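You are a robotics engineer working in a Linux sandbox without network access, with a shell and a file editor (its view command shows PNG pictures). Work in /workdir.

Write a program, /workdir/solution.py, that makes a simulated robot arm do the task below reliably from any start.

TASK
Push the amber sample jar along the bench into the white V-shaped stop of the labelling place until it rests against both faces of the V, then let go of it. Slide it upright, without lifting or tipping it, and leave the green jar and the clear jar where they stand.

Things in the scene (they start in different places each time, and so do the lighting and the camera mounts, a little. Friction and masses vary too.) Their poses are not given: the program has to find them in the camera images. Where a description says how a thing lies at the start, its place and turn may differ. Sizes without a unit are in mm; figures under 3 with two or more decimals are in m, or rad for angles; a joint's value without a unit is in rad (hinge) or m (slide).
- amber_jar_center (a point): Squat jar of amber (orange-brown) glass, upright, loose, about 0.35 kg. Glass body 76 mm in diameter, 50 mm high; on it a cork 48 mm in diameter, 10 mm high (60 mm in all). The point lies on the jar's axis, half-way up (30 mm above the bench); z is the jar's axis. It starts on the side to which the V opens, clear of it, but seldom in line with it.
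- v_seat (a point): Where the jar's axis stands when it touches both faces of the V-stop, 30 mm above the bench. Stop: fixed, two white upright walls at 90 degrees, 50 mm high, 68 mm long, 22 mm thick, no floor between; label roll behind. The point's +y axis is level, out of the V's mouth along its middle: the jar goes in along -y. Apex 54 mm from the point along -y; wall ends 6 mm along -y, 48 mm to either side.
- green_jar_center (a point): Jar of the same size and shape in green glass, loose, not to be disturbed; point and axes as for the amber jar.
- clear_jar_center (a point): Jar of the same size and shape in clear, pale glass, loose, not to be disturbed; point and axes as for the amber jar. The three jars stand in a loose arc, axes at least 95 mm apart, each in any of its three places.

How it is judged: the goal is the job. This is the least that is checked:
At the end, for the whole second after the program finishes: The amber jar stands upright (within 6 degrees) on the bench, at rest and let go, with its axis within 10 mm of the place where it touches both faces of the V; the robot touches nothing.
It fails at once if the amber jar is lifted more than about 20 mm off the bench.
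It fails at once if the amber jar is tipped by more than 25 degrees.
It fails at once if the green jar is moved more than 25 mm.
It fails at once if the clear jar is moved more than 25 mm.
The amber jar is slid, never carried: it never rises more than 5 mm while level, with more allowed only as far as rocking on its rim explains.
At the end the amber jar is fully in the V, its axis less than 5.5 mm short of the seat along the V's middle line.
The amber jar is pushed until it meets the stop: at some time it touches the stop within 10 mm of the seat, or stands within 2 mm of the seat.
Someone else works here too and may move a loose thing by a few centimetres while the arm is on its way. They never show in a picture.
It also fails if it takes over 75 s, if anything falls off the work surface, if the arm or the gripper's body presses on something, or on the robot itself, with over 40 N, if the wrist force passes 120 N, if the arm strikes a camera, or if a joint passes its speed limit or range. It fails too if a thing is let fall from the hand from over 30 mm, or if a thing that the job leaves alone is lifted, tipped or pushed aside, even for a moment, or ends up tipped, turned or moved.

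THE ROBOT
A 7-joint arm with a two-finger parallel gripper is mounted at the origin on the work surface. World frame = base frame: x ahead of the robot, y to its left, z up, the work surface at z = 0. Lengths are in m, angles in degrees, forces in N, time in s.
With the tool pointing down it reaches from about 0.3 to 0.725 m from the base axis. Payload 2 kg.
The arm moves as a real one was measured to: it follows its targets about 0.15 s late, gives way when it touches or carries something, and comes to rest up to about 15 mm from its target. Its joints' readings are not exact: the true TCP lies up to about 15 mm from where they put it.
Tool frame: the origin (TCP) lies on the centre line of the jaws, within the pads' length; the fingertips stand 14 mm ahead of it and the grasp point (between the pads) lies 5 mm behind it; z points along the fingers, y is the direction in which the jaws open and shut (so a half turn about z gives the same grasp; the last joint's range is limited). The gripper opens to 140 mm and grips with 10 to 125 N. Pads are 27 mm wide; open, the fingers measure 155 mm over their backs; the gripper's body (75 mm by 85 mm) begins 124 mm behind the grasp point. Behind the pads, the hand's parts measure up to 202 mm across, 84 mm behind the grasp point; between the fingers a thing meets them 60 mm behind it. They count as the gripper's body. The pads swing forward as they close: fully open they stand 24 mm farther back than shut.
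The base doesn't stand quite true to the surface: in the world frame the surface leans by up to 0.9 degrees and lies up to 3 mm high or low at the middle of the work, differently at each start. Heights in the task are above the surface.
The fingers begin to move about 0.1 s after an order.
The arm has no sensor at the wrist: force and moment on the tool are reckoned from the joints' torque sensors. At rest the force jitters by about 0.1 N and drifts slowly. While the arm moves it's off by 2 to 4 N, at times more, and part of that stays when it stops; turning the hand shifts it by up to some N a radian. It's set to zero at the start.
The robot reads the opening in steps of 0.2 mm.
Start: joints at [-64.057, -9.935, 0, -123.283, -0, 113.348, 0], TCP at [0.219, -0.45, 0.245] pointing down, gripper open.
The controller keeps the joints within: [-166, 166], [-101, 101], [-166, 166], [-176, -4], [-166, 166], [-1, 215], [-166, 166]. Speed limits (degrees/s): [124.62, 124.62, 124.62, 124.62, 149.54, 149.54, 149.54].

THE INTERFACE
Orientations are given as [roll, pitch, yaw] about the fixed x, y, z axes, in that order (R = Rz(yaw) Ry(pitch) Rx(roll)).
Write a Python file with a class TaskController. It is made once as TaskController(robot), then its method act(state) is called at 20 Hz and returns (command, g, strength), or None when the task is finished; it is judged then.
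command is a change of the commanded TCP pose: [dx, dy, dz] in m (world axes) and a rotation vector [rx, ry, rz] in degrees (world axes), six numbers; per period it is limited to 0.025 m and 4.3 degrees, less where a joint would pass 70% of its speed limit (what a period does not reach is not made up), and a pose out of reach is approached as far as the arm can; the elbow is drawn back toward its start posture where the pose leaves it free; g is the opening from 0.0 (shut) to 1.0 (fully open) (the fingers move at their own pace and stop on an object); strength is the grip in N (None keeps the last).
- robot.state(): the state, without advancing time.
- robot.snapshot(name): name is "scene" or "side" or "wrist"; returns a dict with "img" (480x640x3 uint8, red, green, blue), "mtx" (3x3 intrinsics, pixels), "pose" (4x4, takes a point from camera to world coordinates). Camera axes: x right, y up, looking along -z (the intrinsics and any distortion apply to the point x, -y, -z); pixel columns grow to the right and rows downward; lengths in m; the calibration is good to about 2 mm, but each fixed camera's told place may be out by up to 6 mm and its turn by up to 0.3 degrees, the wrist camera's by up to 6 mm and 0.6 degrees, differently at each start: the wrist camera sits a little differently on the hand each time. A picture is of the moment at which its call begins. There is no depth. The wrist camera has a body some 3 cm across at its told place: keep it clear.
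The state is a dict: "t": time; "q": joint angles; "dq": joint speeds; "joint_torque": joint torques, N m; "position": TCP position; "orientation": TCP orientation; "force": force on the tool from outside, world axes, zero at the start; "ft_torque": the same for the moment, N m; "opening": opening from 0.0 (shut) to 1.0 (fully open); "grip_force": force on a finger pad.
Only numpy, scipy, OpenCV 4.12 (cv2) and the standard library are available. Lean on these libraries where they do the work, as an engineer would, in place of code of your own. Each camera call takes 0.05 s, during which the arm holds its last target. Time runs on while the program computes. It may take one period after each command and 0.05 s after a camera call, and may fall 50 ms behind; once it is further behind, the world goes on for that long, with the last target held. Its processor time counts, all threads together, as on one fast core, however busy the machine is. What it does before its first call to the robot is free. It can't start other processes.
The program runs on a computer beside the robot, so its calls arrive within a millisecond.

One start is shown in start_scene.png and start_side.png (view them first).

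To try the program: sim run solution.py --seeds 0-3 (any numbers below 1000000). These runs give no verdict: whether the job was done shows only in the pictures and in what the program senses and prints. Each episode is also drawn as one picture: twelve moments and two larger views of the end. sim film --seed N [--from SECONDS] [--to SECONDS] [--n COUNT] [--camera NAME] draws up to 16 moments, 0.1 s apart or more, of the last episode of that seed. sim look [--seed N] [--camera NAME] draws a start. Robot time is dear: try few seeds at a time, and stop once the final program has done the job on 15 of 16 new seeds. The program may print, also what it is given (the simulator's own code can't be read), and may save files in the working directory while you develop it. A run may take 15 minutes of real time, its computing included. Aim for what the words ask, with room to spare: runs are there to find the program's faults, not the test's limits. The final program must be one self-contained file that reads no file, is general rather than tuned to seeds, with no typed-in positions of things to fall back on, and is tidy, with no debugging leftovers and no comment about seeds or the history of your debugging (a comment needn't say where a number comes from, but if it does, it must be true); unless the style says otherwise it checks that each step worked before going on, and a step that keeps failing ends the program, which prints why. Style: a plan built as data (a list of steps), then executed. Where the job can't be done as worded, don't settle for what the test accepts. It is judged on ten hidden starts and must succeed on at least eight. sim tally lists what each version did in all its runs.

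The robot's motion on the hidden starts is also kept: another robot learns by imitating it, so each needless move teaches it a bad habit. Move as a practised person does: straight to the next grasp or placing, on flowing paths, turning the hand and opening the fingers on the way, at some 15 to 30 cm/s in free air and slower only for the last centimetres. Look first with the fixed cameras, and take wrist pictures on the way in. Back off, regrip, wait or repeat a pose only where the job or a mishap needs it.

View /workdir/start_scene.png

View /workdir/start_side.png

```bash
cd /workdir; ls -la; sim --help; sim run --help; sim look --help; sim film --help; nproc; python3 -V
```

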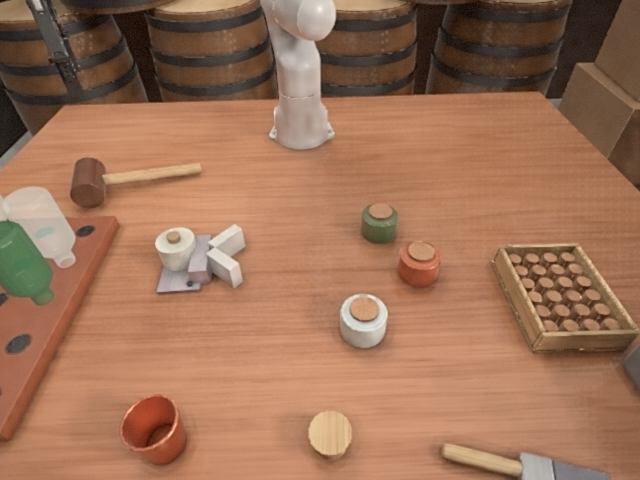

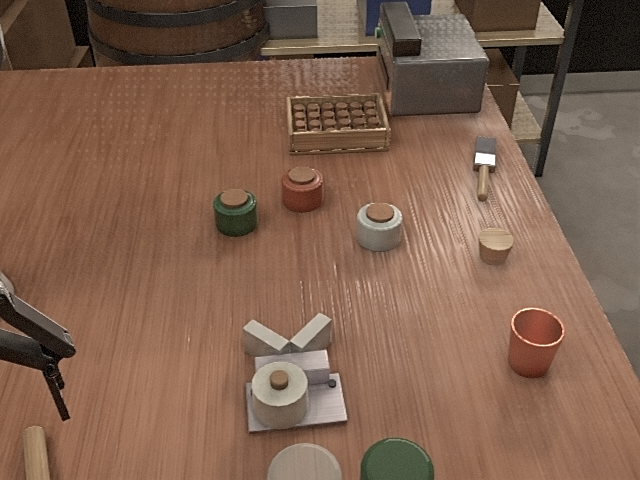

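```text
total 848
drwxr-xr-x  3 agent agent   4096 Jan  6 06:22 .
drwxr-xr-x 23 root  root    4096 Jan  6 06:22 ..
drwxr-xr-x  2 agent agent   4096 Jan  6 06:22 pics
-rw-r--r--  1 agent agent 396725 Jan  1  1970 start_scene.png
-rw-r--r--  1 agent agent 457790 Jan  1  1970 start_side.png
usage: sim [-h] {run,look,film,tally} ...

positional arguments:
  {run,look,film,tally}

options:
  -h, --help            show this help message and exit
usage: sim run [-h] [--seeds SEEDS] [--film] program

positional arguments:
  program

options:
  -h, --help     show this help message and exit
  --seeds SEEDS
  --film
usage: sim look [-h] [--seed SEED] [--camera CAMERA]

options:
  -h, --help       show this help message and exit
  --seed SEED
  --camera CAMERA
usage: sim film [-h] [--seed SEED] [--from START] [--to STOP] [--n N]
                [--camera CAMERA]

options:
  -h, --help       show this help message and exit
  --seed SEED
  --from START
  --to STOP
  --n N
  --camera CAMERA
4
Python 3.13.15
```

```bash
cd /workdir; for s in 1 2 3; do sim look --seed $s; done; sim look --seed 1 --camera wrist; sim look --seed 1 --camera side; ls pics; sim tally; python3 -c "import matplotlib" ; python3 -c "import cv2,scipy;print(cv2.__version__,scipy.__version__)"
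```

```text
picture: /workdir/pics/look_1.png
picture: /workdir/pics/look_2.png
picture: /workdir/pics/look_3.png
picture: /workdir/pics/look_4.png
picture: /workdir/pics/look_5.png
look_1.png
look_2.png
look_3.png
look_4.png
look_5.png
no runs yet
4.12.0 1.16.1
Traceback (most recent call last):
  File "<string>", line 1, in <module>
    import matplotlib
ModuleNotFoundError: No module named 'matplotlib'
```

View /workdir/pics/look_1.png

View /workdir/pics/look_2.png

View /workdir/pics/look_3.png

View /workdir/pics/look_4.png

View /workdir/pics/look_5.png

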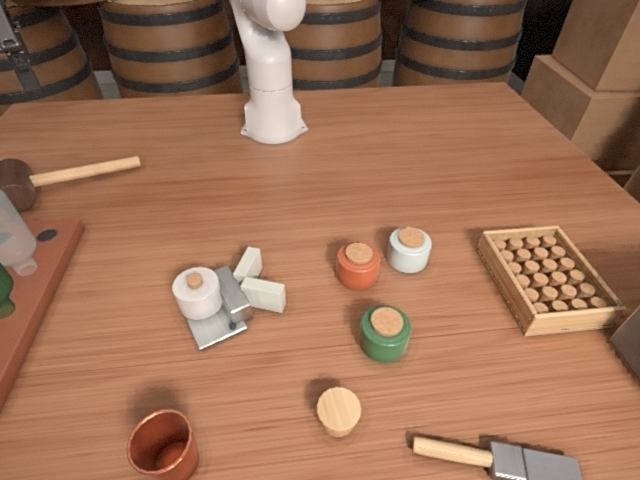

